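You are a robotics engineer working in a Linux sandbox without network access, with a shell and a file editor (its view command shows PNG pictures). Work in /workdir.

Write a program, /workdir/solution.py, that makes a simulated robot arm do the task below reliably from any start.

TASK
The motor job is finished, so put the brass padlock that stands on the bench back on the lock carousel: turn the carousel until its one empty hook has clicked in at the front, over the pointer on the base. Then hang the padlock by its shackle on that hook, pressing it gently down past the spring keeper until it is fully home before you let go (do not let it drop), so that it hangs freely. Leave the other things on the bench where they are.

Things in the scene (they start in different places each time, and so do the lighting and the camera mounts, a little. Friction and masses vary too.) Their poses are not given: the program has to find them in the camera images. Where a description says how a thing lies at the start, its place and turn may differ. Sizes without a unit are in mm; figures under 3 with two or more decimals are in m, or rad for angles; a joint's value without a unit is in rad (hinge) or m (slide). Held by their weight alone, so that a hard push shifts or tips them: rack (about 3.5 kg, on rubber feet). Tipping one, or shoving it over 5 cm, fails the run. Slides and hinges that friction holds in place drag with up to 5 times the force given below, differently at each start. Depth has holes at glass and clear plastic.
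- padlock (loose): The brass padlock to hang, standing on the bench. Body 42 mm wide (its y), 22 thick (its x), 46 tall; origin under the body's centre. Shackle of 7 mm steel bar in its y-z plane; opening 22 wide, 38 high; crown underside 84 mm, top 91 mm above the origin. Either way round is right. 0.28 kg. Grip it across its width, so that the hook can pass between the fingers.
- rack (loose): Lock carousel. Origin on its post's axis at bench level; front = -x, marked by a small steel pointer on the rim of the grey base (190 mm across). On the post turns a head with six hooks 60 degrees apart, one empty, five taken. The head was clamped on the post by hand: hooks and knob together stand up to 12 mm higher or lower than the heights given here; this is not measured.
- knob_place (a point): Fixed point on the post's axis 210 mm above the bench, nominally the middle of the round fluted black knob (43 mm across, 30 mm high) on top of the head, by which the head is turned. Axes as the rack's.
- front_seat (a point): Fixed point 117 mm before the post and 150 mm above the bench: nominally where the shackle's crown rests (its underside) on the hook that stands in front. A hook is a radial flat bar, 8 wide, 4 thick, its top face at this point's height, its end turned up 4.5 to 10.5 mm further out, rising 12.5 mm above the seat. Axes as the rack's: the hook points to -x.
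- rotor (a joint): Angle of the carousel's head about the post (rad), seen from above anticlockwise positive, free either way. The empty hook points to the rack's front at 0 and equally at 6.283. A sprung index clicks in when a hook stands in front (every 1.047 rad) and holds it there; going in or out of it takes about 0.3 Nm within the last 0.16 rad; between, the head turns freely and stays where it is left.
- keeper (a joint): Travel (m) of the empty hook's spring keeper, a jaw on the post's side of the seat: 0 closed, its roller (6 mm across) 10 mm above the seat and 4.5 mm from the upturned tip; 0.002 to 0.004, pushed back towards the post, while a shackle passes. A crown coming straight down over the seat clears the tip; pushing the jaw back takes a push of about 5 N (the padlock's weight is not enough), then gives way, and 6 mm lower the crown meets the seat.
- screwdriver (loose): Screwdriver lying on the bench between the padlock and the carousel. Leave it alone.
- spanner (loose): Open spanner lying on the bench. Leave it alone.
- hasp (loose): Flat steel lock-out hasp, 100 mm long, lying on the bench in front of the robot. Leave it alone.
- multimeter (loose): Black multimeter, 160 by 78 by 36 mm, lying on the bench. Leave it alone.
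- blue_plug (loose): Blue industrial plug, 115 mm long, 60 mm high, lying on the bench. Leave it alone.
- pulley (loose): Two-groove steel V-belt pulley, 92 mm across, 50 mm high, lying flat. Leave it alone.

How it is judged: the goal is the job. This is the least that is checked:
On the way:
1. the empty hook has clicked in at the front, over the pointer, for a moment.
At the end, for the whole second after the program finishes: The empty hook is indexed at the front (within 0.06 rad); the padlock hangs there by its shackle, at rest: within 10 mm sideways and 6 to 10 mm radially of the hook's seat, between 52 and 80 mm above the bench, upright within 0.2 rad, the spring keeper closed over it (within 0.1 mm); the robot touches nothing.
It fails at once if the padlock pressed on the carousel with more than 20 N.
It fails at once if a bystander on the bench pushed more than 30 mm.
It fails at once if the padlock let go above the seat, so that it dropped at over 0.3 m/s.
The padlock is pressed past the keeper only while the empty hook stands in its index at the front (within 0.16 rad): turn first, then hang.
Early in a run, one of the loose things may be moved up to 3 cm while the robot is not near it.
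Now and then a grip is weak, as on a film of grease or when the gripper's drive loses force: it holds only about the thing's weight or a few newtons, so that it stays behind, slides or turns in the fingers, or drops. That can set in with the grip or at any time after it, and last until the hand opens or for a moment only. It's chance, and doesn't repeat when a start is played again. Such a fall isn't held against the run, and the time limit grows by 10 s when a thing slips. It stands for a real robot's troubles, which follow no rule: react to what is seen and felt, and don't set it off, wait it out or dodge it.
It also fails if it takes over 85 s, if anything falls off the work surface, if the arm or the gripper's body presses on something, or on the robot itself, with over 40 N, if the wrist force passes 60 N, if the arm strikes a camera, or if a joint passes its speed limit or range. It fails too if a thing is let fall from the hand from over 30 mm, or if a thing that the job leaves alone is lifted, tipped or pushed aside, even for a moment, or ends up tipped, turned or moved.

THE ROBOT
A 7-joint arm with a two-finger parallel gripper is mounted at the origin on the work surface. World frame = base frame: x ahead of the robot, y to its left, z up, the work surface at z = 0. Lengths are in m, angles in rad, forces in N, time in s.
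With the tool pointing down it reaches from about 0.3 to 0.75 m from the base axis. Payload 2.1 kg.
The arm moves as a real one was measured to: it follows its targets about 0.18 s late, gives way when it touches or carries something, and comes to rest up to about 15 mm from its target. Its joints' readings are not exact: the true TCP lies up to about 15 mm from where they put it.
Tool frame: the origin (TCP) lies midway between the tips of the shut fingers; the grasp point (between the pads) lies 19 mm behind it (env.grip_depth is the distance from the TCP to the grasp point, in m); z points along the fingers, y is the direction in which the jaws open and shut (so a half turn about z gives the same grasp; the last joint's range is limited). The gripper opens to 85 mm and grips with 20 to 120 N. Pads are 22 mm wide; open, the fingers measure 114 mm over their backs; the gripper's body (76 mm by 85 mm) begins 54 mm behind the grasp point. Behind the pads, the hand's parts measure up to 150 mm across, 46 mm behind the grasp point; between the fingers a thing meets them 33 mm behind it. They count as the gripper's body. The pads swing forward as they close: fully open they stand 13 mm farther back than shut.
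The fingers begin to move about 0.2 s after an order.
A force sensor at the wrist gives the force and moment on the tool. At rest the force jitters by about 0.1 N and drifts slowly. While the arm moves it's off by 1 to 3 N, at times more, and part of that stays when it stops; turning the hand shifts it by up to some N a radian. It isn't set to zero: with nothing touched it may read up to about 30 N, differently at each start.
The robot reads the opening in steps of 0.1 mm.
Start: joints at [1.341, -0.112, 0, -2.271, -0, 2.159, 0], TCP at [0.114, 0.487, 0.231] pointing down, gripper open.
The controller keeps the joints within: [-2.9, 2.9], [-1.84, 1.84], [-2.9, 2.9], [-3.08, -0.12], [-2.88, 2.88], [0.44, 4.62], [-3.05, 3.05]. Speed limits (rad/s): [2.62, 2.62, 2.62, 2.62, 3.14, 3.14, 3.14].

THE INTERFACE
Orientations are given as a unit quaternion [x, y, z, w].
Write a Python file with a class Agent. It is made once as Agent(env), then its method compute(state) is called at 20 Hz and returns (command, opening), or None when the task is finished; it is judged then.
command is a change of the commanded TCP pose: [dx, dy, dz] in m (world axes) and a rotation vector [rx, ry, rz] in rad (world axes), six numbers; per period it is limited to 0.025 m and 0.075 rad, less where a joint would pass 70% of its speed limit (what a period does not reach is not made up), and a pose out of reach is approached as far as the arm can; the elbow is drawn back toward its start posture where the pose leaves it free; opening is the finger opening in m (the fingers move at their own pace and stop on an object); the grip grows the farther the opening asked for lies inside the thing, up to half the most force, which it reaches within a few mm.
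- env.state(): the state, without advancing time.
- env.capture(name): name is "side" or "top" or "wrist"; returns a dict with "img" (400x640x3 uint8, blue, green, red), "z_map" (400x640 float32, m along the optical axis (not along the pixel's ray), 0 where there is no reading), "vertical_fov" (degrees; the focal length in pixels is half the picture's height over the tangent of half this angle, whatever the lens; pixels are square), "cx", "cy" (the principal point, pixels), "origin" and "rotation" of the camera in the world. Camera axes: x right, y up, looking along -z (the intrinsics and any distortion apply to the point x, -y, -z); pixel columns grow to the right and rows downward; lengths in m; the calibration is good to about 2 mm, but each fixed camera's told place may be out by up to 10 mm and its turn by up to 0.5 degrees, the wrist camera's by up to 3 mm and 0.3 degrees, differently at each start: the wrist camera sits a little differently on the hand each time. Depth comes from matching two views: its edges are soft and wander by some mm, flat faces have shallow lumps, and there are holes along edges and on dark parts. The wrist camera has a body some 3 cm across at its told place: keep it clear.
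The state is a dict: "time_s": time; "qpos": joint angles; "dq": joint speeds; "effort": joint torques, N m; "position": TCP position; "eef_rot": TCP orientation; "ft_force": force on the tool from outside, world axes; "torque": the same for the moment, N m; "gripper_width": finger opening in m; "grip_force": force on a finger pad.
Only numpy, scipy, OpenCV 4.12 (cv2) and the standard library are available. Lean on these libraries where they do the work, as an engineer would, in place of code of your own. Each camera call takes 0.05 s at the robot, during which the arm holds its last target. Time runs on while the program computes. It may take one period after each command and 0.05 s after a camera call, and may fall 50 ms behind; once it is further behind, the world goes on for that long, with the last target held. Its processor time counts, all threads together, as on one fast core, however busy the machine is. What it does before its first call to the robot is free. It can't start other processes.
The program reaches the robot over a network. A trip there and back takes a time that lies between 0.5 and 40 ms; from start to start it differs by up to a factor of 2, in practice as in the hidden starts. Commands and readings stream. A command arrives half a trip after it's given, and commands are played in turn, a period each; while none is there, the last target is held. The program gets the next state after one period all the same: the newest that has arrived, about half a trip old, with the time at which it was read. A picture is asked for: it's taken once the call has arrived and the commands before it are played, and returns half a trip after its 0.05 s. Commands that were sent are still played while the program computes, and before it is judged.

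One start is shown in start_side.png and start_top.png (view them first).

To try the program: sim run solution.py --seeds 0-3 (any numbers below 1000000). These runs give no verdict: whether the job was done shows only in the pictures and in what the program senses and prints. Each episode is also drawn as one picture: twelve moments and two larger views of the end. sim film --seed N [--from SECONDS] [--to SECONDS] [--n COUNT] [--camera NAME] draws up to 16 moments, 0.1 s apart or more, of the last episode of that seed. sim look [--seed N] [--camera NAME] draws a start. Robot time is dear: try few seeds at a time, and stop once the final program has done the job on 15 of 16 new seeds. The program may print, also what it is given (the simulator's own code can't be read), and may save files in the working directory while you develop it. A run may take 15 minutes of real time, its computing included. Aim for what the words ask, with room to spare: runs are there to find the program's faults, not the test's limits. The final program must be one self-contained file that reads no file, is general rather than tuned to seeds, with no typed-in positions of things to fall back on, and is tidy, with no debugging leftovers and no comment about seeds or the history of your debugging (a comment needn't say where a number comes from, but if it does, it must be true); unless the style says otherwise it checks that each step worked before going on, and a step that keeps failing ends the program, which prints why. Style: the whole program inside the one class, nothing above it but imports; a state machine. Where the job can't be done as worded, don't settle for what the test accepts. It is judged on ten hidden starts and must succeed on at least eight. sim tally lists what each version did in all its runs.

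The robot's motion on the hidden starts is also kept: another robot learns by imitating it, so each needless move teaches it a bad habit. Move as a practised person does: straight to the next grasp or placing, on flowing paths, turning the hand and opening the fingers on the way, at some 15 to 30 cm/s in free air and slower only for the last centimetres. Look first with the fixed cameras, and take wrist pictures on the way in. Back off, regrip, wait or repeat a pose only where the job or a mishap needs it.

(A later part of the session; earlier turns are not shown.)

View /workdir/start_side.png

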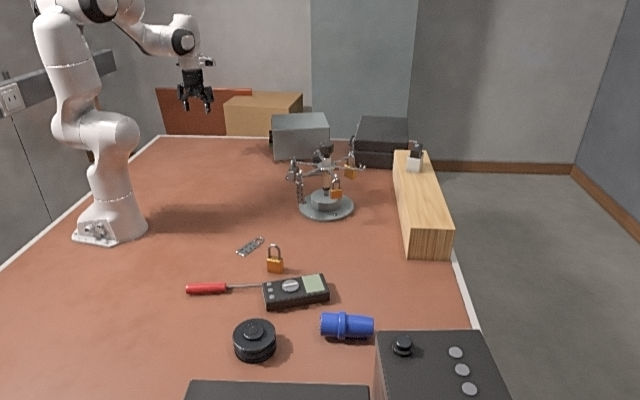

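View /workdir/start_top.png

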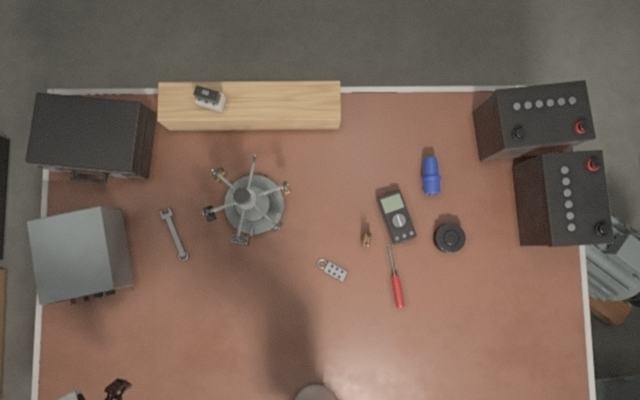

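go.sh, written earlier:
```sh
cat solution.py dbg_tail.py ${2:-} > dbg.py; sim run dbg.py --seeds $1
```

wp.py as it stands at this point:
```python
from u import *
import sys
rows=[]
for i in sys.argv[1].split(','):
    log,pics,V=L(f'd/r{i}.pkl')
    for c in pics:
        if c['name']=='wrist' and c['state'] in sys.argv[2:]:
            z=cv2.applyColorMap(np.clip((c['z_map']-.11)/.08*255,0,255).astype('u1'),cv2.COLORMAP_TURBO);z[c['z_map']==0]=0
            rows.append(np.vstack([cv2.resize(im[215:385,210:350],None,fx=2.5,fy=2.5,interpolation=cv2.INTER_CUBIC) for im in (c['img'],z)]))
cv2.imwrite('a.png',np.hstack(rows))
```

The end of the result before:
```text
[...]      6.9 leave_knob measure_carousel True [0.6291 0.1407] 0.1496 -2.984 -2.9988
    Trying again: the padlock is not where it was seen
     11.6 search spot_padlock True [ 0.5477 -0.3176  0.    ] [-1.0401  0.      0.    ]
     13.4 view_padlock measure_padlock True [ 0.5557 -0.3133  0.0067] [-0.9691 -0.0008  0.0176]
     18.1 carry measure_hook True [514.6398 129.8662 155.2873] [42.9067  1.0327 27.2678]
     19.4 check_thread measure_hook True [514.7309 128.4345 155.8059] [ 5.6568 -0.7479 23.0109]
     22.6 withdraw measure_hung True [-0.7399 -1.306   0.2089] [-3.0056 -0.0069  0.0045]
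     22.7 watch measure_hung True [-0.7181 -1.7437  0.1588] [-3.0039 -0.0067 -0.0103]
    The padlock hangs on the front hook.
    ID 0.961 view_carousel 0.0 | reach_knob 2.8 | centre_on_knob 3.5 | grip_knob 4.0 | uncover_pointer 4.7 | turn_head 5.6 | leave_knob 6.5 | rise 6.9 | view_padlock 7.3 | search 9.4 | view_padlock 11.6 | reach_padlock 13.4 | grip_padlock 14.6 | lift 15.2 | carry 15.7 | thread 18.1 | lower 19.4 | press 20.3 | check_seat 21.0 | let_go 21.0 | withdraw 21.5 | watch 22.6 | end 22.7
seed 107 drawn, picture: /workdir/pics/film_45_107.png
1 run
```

```bash
cd /workdir && md5sum solution.py && sim run solution.py --seeds 200-203
```

```text
873eea1a3e919ae6601b6bd9dcaacb81  solution.py
seed 200: ran (22.4 s)
  peaks (forces smoothed over 0.04 s; joint_speed as a share of its limit): {'wrist_N': 6.46, 'joint_speed': 0.45}
  printed:
    The padlock hangs on the front hook.
seed 201: ran (19.42 s)
  peaks (forces smoothed over 0.04 s; joint_speed as a share of its limit): {'wrist_N': 6.11, 'joint_speed': 0.44}
  printed:
    The padlock hangs on the front hook.
seed 202: ran (21.25 s)
  peaks (forces smoothed over 0.04 s; joint_speed as a share of its limit): {'wrist_N': 7.75, 'joint_speed': 0.54}
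  printed:
    The padlock hangs on the front hook.
seed 203: ran (19.58 s)
  peaks (forces smoothed over 0.04 s; joint_speed as a share of its limit): {'wrist_N': 6.4, 'joint_speed': 0.43}
  printed:
    The padlock hangs on the front hook.
seed 200 drawn, picture: /workdir/pics/film_49_200.png
seed 201 drawn, picture: /workdir/pics/film_49_201.png
seed 202 drawn, picture: /workdir/pics/film_49_202.png
seed 203 drawn, picture: /workdir/pics/film_49_203.png
4 run
```

```bash
cd /workdir && sim run solution.py --seeds 204-207; cat > mo.py <<'E'
import cv2,sys,glob,numpy as np
T=[]
for s in sys.argv[1:]:
    f=sorted(glob.glob(f'pics/film_*_{s}.png'),key=lambda f:int(f.split('_')[1]))[-1]
    im=cv2.imread(f)
    a=cv2.resize(im[0:225,0:300],(400,300),interpolation=cv2.INTER_CUBIC);b=cv2.resize(im[450:675,900:1200],(400,300),interpolation=cv2.INTER_CUBIC);c=im[780:1080,80:480].copy()
    cv2.putText(c,s,(5,25),0,0.8,(0,255,255),2);T.append(np.hstack([a,b,c]))
cv2.imwrite('m.png',np.vstack(T))
E
python3 mo.py 200 201 202 203; cp m.png m1.png; python3 mo.py 204 205 206 207
```

View /workdir/m1.png

View /workdir/m.png

```text
seed 204: ran (21.1 s)
  peaks (forces smoothed over 0.04 s; joint_speed as a share of its limit): {'wrist_N': 7.13, 'joint_speed': 0.44}
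  printed:
    The padlock hangs on the front hook.
seed 205: ran (21.85 s)
  peaks (forces smoothed over 0.04 s; joint_speed as a share of its limit): {'wrist_N': 5.46, 'joint_speed': 0.42}
  printed:
    The padlock hangs on the front hook.
seed 206: ran (19.92 s)
  peaks (forces smoothed over 0.04 s; joint_speed as a share of its limit): {'wrist_N': 6.4, 'joint_speed': 0.43}
  printed:
    The padlock hangs on the front hook.
seed 207: ran (26.15 s)
  peaks (forces smoothed over 0.04 s; joint_speed as a share of its limit): {'wrist_N': 6.91, 'joint_speed': 0.45}
  printed:
    Trying again: the padlock did not come up with the hand
    The padlock hangs on the front hook.
seed 204 drawn, picture: /workdir/pics/film_53_204.png
seed 205 drawn, picture: /workdir/pics/film_53_205.png
seed 206 drawn, picture: /workdir/pics/film_53_206.png
seed 207 drawn, picture: /workdir/pics/film_53_207.png
4 run
```

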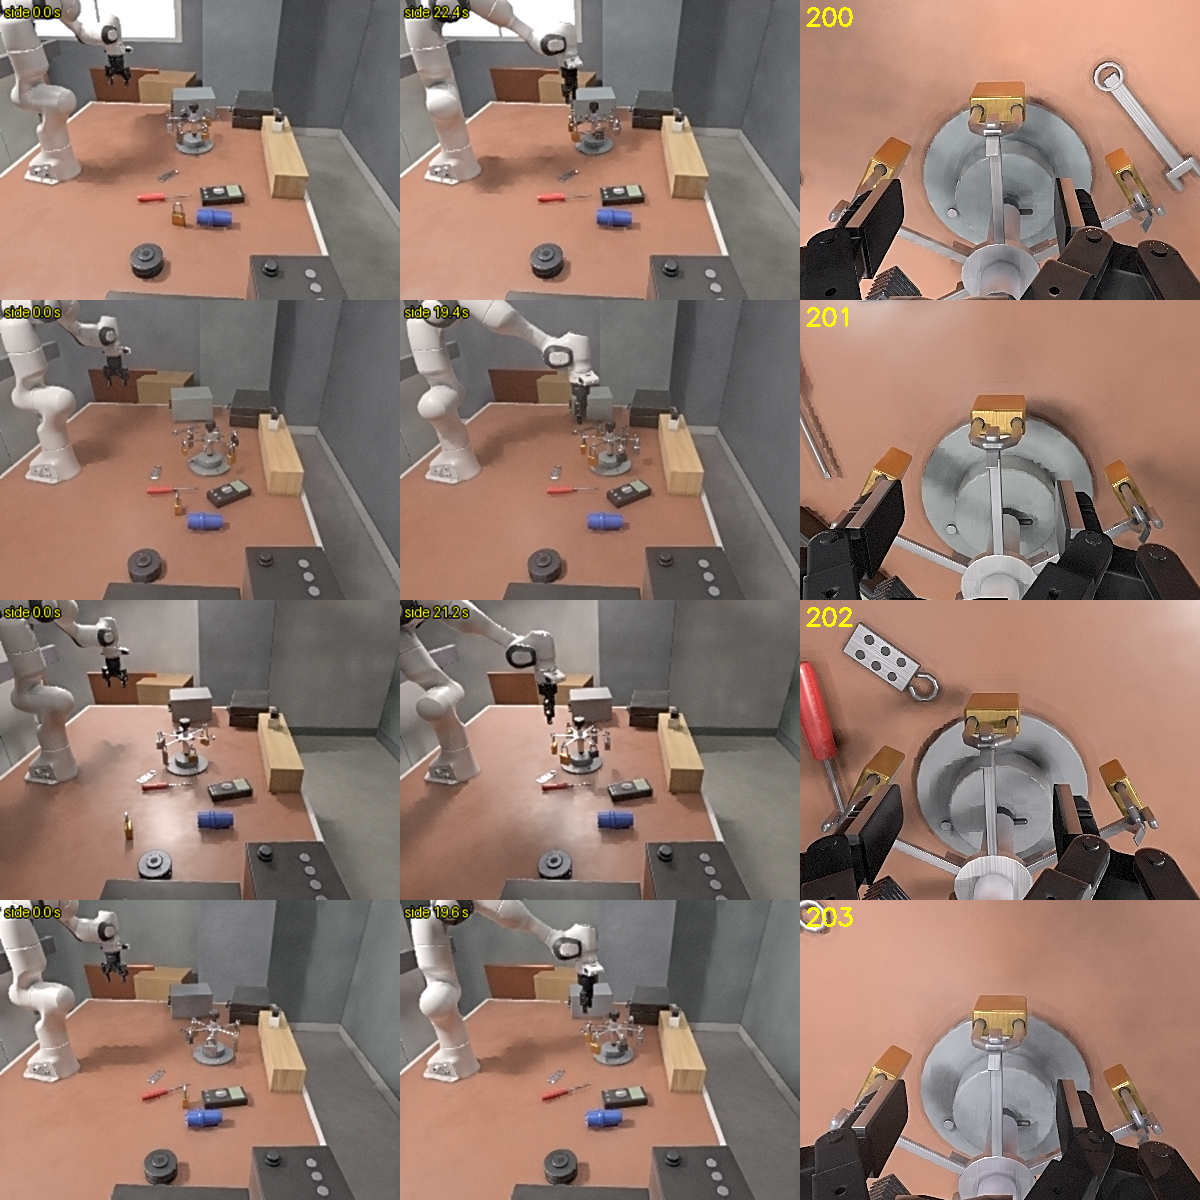

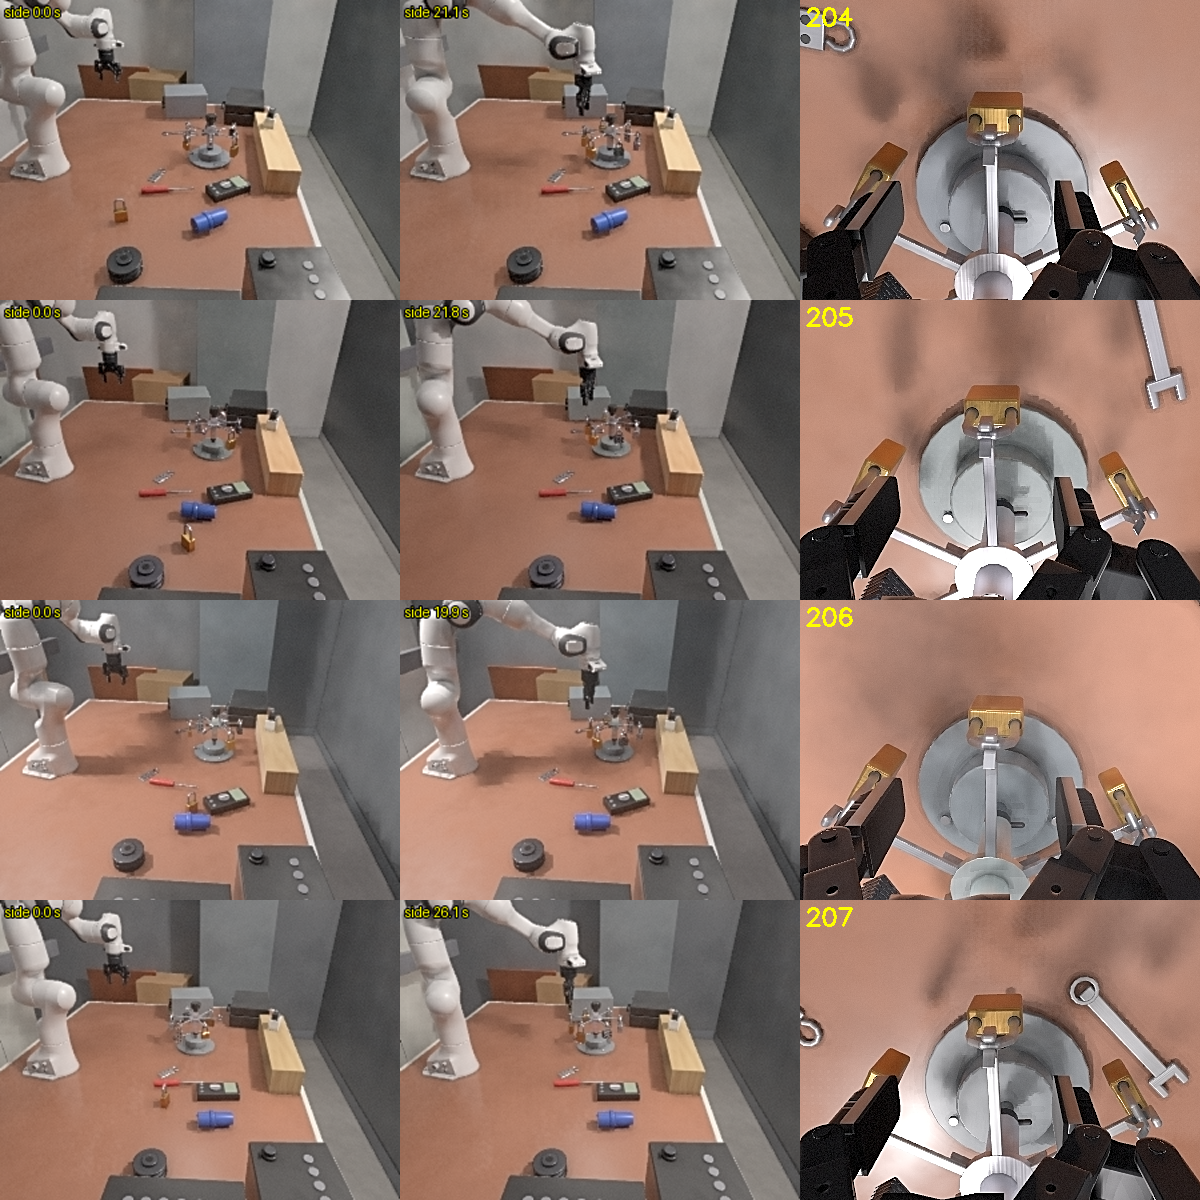

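```bash
cd /workdir && sim film --seed 207 --from 10 --to 19 --n 16 --camera side; sim run solution.py --seeds 208-211
```

```text
picture: /workdir/pics/part_3_207.png
seed 208: ran (20.79 s)
  peaks (forces smoothed over 0.04 s; joint_speed as a share of its limit): {'wrist_N': 6.41, 'joint_speed': 0.44}
  printed:
    Trying again: the carousel has been moved
    The padlock hangs on the front hook.
seed 209: ran (19.63 s)
  peaks (forces smoothed over 0.04 s; joint_speed as a share of its limit): {'wrist_N': 6.58, 'joint_speed': 0.44}
  printed:
    The padlock hangs on the front hook.
seed 210: ran (20.08 s)
  peaks (forces smoothed over 0.04 s; joint_speed as a share of its limit): {'wrist_N': 6.83, 'joint_speed': 0.53}
  printed:
    The padlock hangs on the front hook.
seed 211: ran (19.25 s)
  peaks (forces smoothed over 0.04 s; joint_speed as a share of its limit): {'wrist_N': 6.47, 'joint_speed': 0.4}
  printed:
    The padlock hangs on the front hook.
seed 208 drawn, picture: /workdir/pics/film_57_208.png
seed 209 drawn, picture: /workdir/pics/film_57_209.png
seed 210 drawn, picture: /workdir/pics/film_57_210.png
seed 211 drawn, picture: /workdir/pics/film_57_211.png
4 run
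```

View /workdir/pics/part_3_207.png

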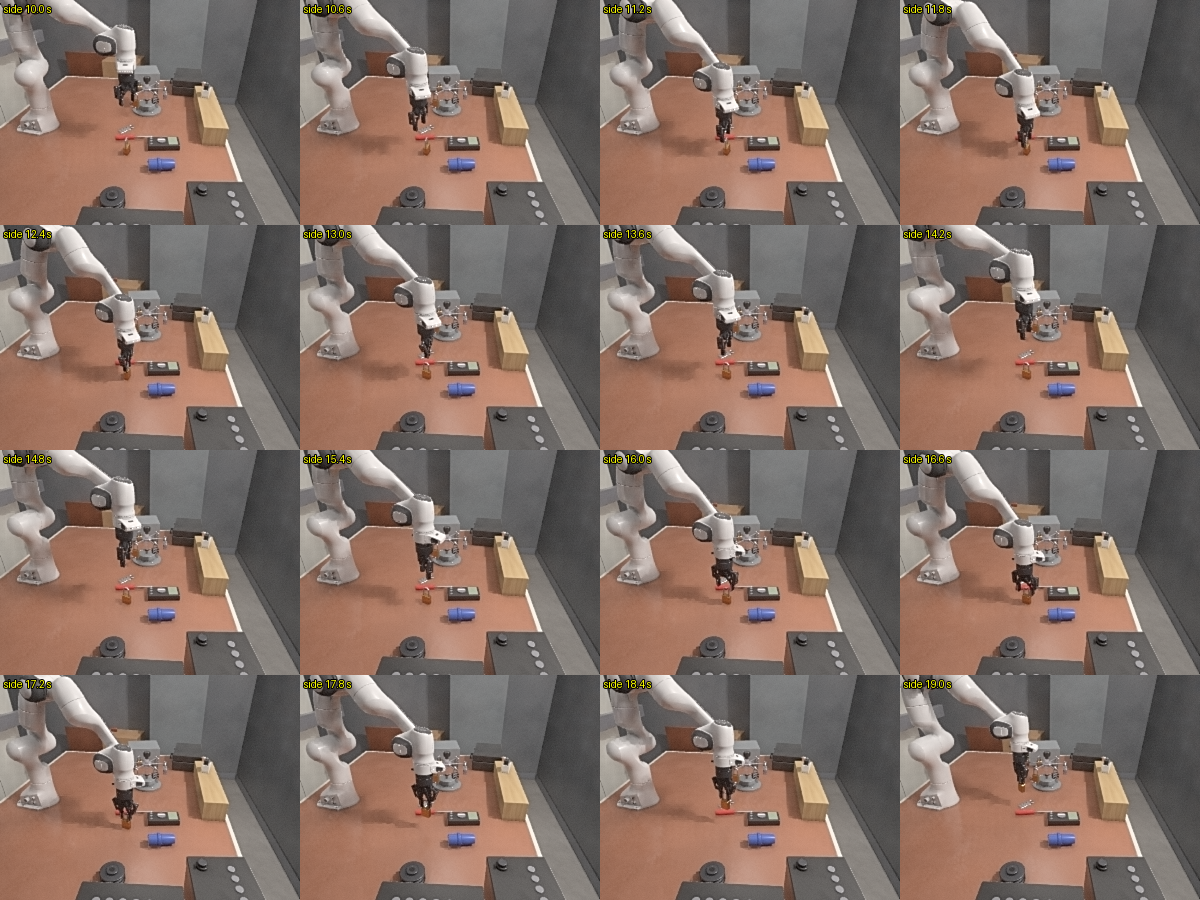

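```bash
cd /workdir && sim run solution.py --seeds 212-215; python3 mo.py 208 209 210 211; cp m.png m1.png; python3 mo.py 212 213 214 215; sim tally | tail -6; md5sum solution.py
```

View /workdir/m1.png

View /workdir/m.png

```text
seed 212: ran (20.25 s)
  peaks (forces smoothed over 0.04 s; joint_speed as a share of its limit): {'wrist_N': 10.02, 'joint_speed': 0.44}
  printed:
    The padlock hangs on the front hook.
seed 213: ran (22.61 s)
  peaks (forces smoothed over 0.04 s; joint_speed as a share of its limit): {'wrist_N': 18.07, 'joint_speed': 0.44}
  printed:
    Trying again: the carousel has been moved
    The padlock hangs on the front hook.
seed 214: ran (20.12 s)
  peaks (forces smoothed over 0.04 s; joint_speed as a share of its limit): {'wrist_N': 6.8, 'joint_speed': 0.45}
  printed:
    The padlock hangs on the front hook.
seed 215: ran (20.2 s)
  peaks (forces smoothed over 0.04 s; joint_speed as a share of its limit): {'wrist_N': 5.92, 'joint_speed': 0.42}
  printed:
    The padlock hangs on the front hook.
seed 212 drawn, picture: /workdir/pics/film_61_212.png
seed 213 drawn, picture: /workdir/pics/film_61_213.png
seed 214 drawn, picture: /workdir/pics/film_61_214.png
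seed 215 drawn, picture: /workdir/pics/film_61_215.png
4 run
version 17, dbg.py: 1 runs, on seeds 17; peak wrist force 7 N, highest fall 61 mm, largest shift of a thing to be left alone 0 mm
version 18, dbg.py: 1 runs, on seeds 12; peak wrist force 6 N, highest fall 62 mm, largest shift of a thing to be left alone 0 mm
version 19, dbg.py: 4 runs, on seeds 100-103; peak wrist force 7 N, highest fall 0 mm, largest shift of a thing to be left alone 0 mm
version 20, dbg.py: 4 runs, on seeds 104-107; peak wrist force 12 N, highest fall 0 mm, largest shift of a thing to be left alone 0 mm
version 21, dbg.py: 1 runs, on seeds 107; peak wrist force 7 N, highest fall 0 mm, largest shift of a thing to be left alone 0 mm
version 22, solution.py as it stands: 16 runs, on seeds 200-215; peak wrist force 18 N, highest fall 0 mm, largest shift of a thing to be left alone 0 mm
873eea1a3e919ae6601b6bd9dcaacb81  solution.py
```

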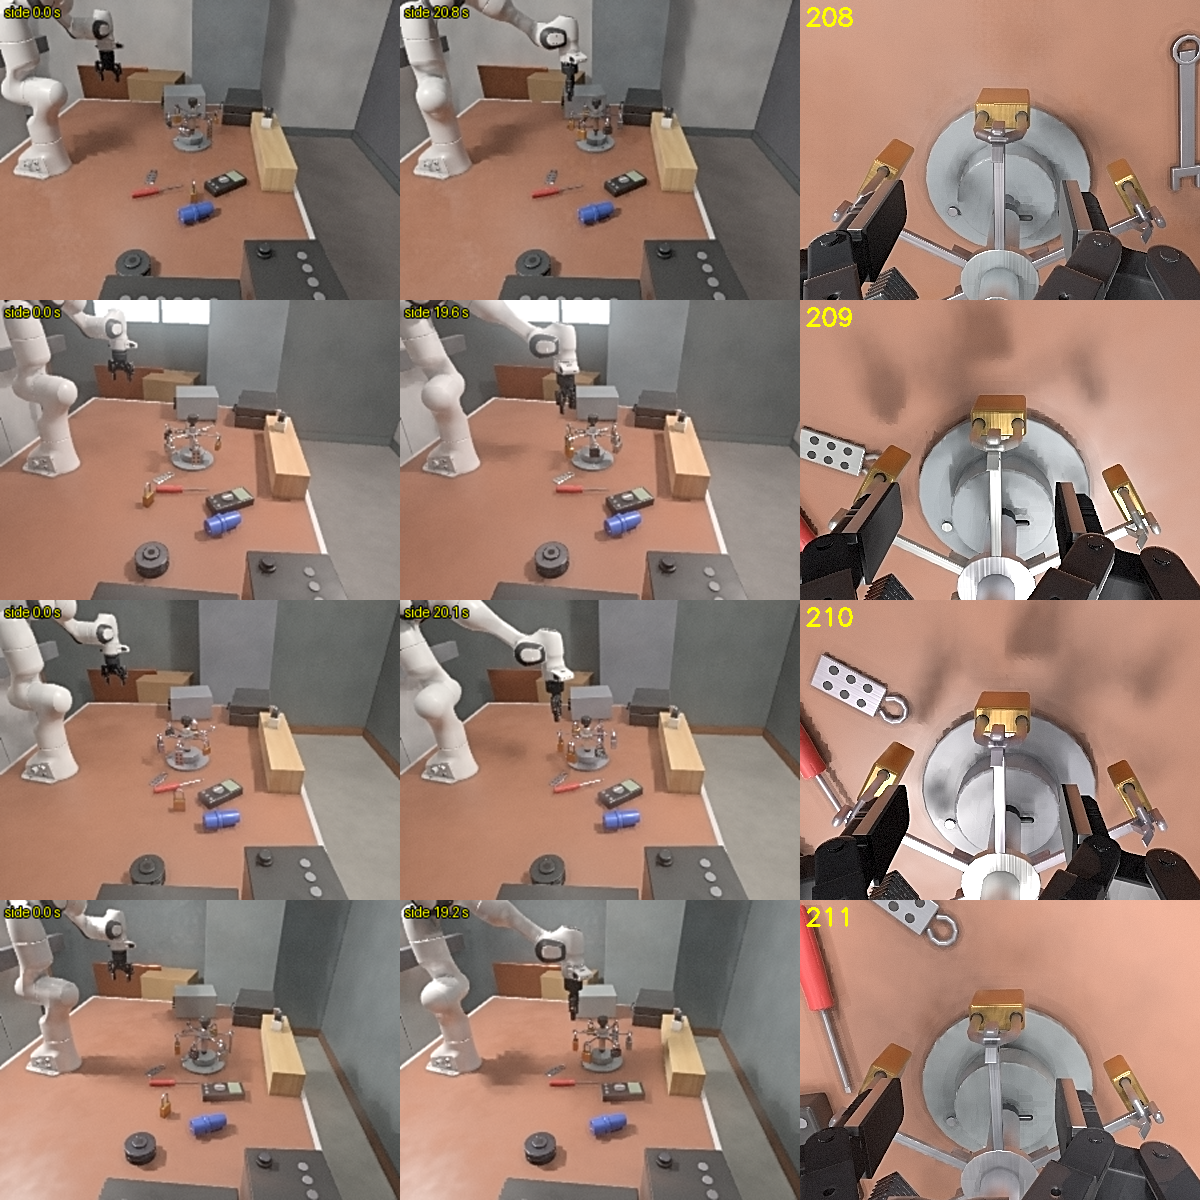

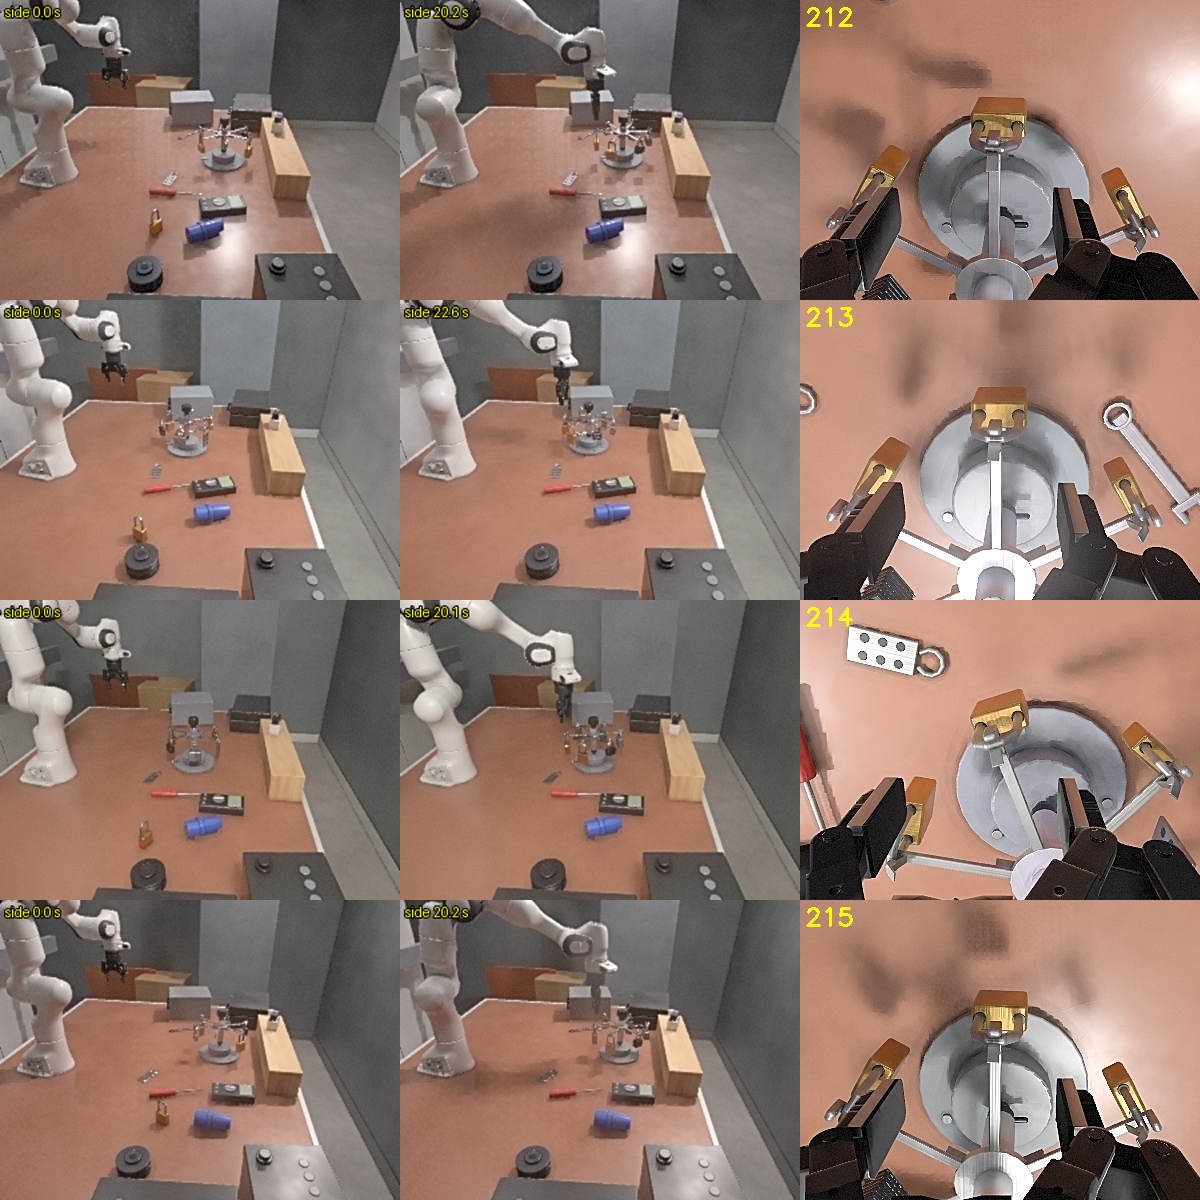

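```bash
cd /workdir && sim film --seed 214 --from 9 --to 20 --n 16 --camera wrist; sim film --seed 213 --from 2.4 --to 5.4 --n 16 --camera wrist
```

```text
picture: /workdir/pics/part_4_214.png
picture: /workdir/pics/part_5_213.png
```

View /workdir/pics/part_4_214.png

View /workdir/pics/part_5_213.png

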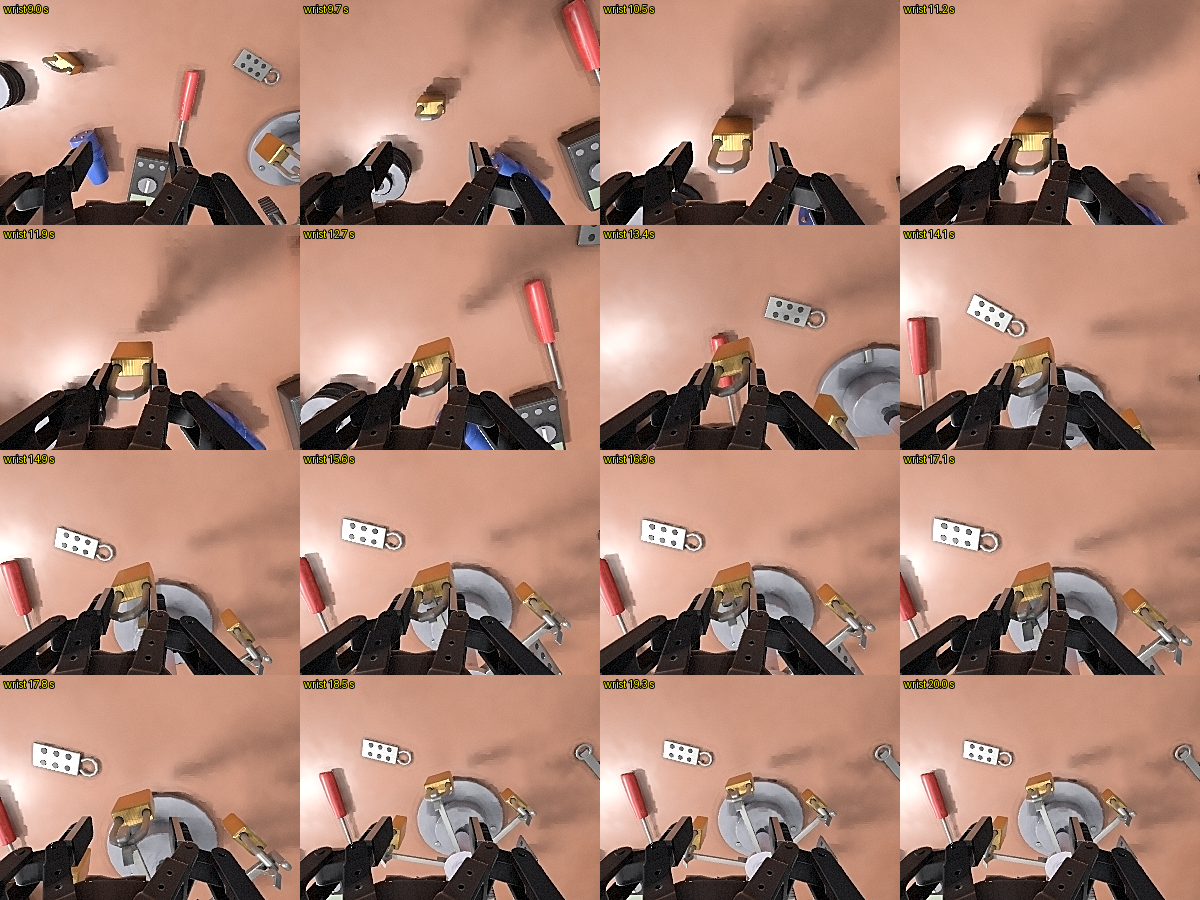

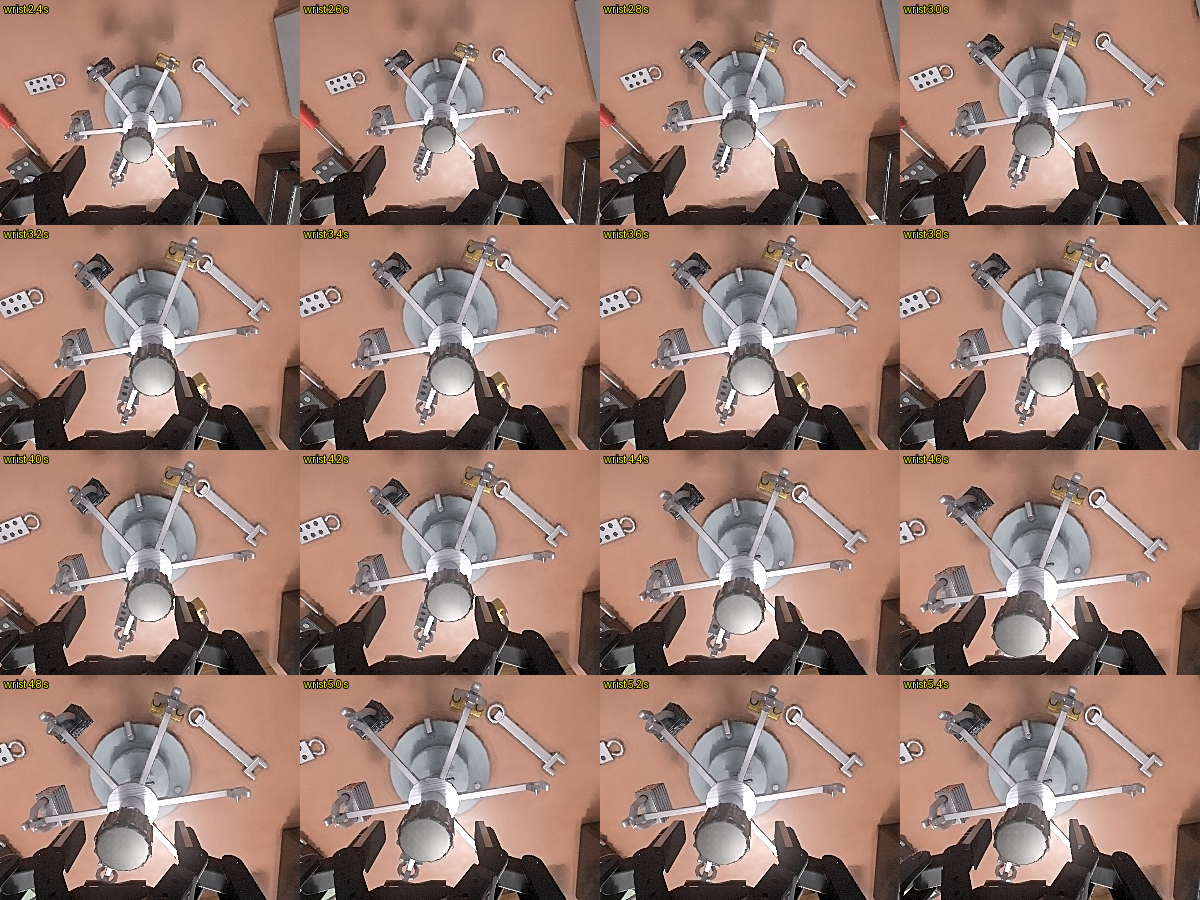

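```bash
cd /workdir && bash go.sh 213 | grep -v -e measure_held -e spot_pad | tee o.txt; python3 - <<'E'
import pickle,re,numpy as np
np.set_printoptions(precision=3,suppress=True)
i=re.search(r'ID (\S+)',open('o.txt').read()).group(1)
log,pics,v=pickle.load(open(f'd/r{i}.pkl','rb'))
f0=log[0]['ft_force']
for l in log:
    f=l['ft_force']-f0
    if np.linalg.norm(f)>6: print(' %.2f'%l['time_s'],l['state'],f,l['position'])
E
md5sum solution.py; grep -n -i -e seed -e debug -e "open(" solution.py; head -9 solution.py
```

```text
seed 213: ran (22.61 s)
  peaks (forces smoothed over 0.04 s; joint_speed as a share of its limit): {'wrist_N': 18.07, 'joint_speed': 0.44}
  printed:
     2.2 view_carousel measure_carousel True [0.5259 0.2457] 0.1476 3.0991 1.4852
     3.0 reach_knob measure_carousel True [0.5262 0.2448] 0.1476 3.1041 1.4861
     3.3 centre_on_knob measure_carousel True [0.5316 0.2683] 0.1477 3.0941 1.4868
    Trying again: the carousel has been moved
     4.0 centre_on_knob measure_carousel True [0.5317 0.2689] 0.1477 3.0991 1.4868
     5.7 grip_knob measure_carousel True [0.5323 0.2692] 0.1477 3.1041 1.4839
     8.1 leave_knob measure_carousel True [0.5331 0.2675] 0.1477 3.0891 3.1027
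     11.2 view_padlock measure_padlock True [ 0.4665 -0.3596  0.0071] [-2.0127  0.0082  0.0077]
     16.7 carry measure_hook True [416.289  277.8212 154.1525] [39.461   6.9455 23.5571]
     17.9 check_thread measure_hook True [416.2796 277.1717 154.7544] [ 5.2449  2.4047 22.5   ]
     21.1 withdraw measure_hung True [-0.9133  1.0709 -0.095 ] [ 3.0908 -0.0022  0.0147]
     21.2 watch measure_hung True [-1.0597  1.0316 -0.0624] [ 3.0897 -0.0009  0.0023]
    The padlock hangs on the front hook.
    ID 8.616 view_carousel 0.0 | reach_knob 2.2 | centre_on_knob 3.0 | grip_knob 4.0 | turn_head 5.7 | leave_knob 7.7 | rise 8.1 | view_padlock 8.5 | reach_padlock 11.2 | grip_padlock 12.5 | lift 13.1 | carry 13.7 | thread 16.7 | lower 17.9 | press 18.9 | check_seat 19.5 | let_go 19.6 | withdraw 20.0 | watch 21.1 | end 21.2
seed 213 drawn, picture: /workdir/pics/film_62_213.png
1 run
 3.18 centre_on_knob [ 2.494 -0.613 13.411] [0.528 0.247 0.218]
 3.28 centre_on_knob [3.633 0.684 5.847] [0.53  0.249 0.218]
 3.33 centre_on_knob [ 2.317  0.561 10.694] [0.53  0.249 0.218]
 3.47 centre_on_knob [ 2.391  1.063 10.845] [0.53  0.249 0.218]
 3.52 centre_on_knob [ 2.381  0.918 11.038] [0.53  0.249 0.218]
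 3.57 centre_on_knob [ 2.479  0.704 11.392] [0.53  0.249 0.218]
 3.62 centre_on_knob [ 2.759  0.483 12.247] [0.53  0.249 0.218]
 3.67 centre_on_knob [ 3.133 -0.004 12.478] [0.53  0.249 0.218]
 3.72 centre_on_knob [ 3.737 -1.156 12.687] [0.53  0.249 0.218]
 3.77 centre_on_knob [ 4.01  -2.677 11.725] [0.53  0.25  0.218]
 3.82 centre_on_knob [ 4.336 -3.812 10.929] [0.53  0.25  0.218]
 3.87 centre_on_knob [ 3.801 -5.777 11.163] [0.53  0.251 0.218]
 3.92 centre_on_knob [ 3.082 -7.035 12.23 ] [0.53  0.251 0.218]
 3.97 centre_on_knob [ 1.996 -8.142 12.967] [0.53  0.251 0.218]
 4.02 grip_knob [ 2.146 -8.634 12.805] [0.53  0.252 0.218]
 4.15 grip_knob [ 1.869 -9.468 13.479] [0.53  0.252 0.218]
 4.20 grip_knob [ 1.786 -9.889 13.851] [0.53  0.252 0.217]
 4.25 grip_knob [ 1.751 -9.998 13.774] [0.53  0.252 0.217]
 4.30 grip_knob [ 5.71  -1.68   2.591] [0.53  0.253 0.217]
 5.55 grip_knob [ 2.913 -3.148  4.374] [0.535 0.272 0.2  ]
 5.60 grip_knob [  5.948  -2.765 -11.207] [0.534 0.269 0.201]
 5.65 grip_knob [ 5.551  4.536 -5.144] [0.534 0.268 0.201]
 7.98 leave_knob [ 1.298 -1.102 -6.97 ] [0.533 0.269 0.201]
 19.40 press [ 5.775  1.716 -2.779] [0.419 0.278 0.124]
 19.50 check_seat [1.587 0.195 7.072] [0.419 0.278 0.12 ]
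 19.55 let_go [3.218 1.19  6.897] [0.419 0.278 0.12 ]
873eea1a3e919ae6601b6bd9dcaacb81  solution.py
import cv2
import numpy as np
from scipy import ndimage
from scipy.interpolate import BPoly
from scipy.optimize import least_squares
from scipy.spatial.transform import Rotation


class Agent:
```

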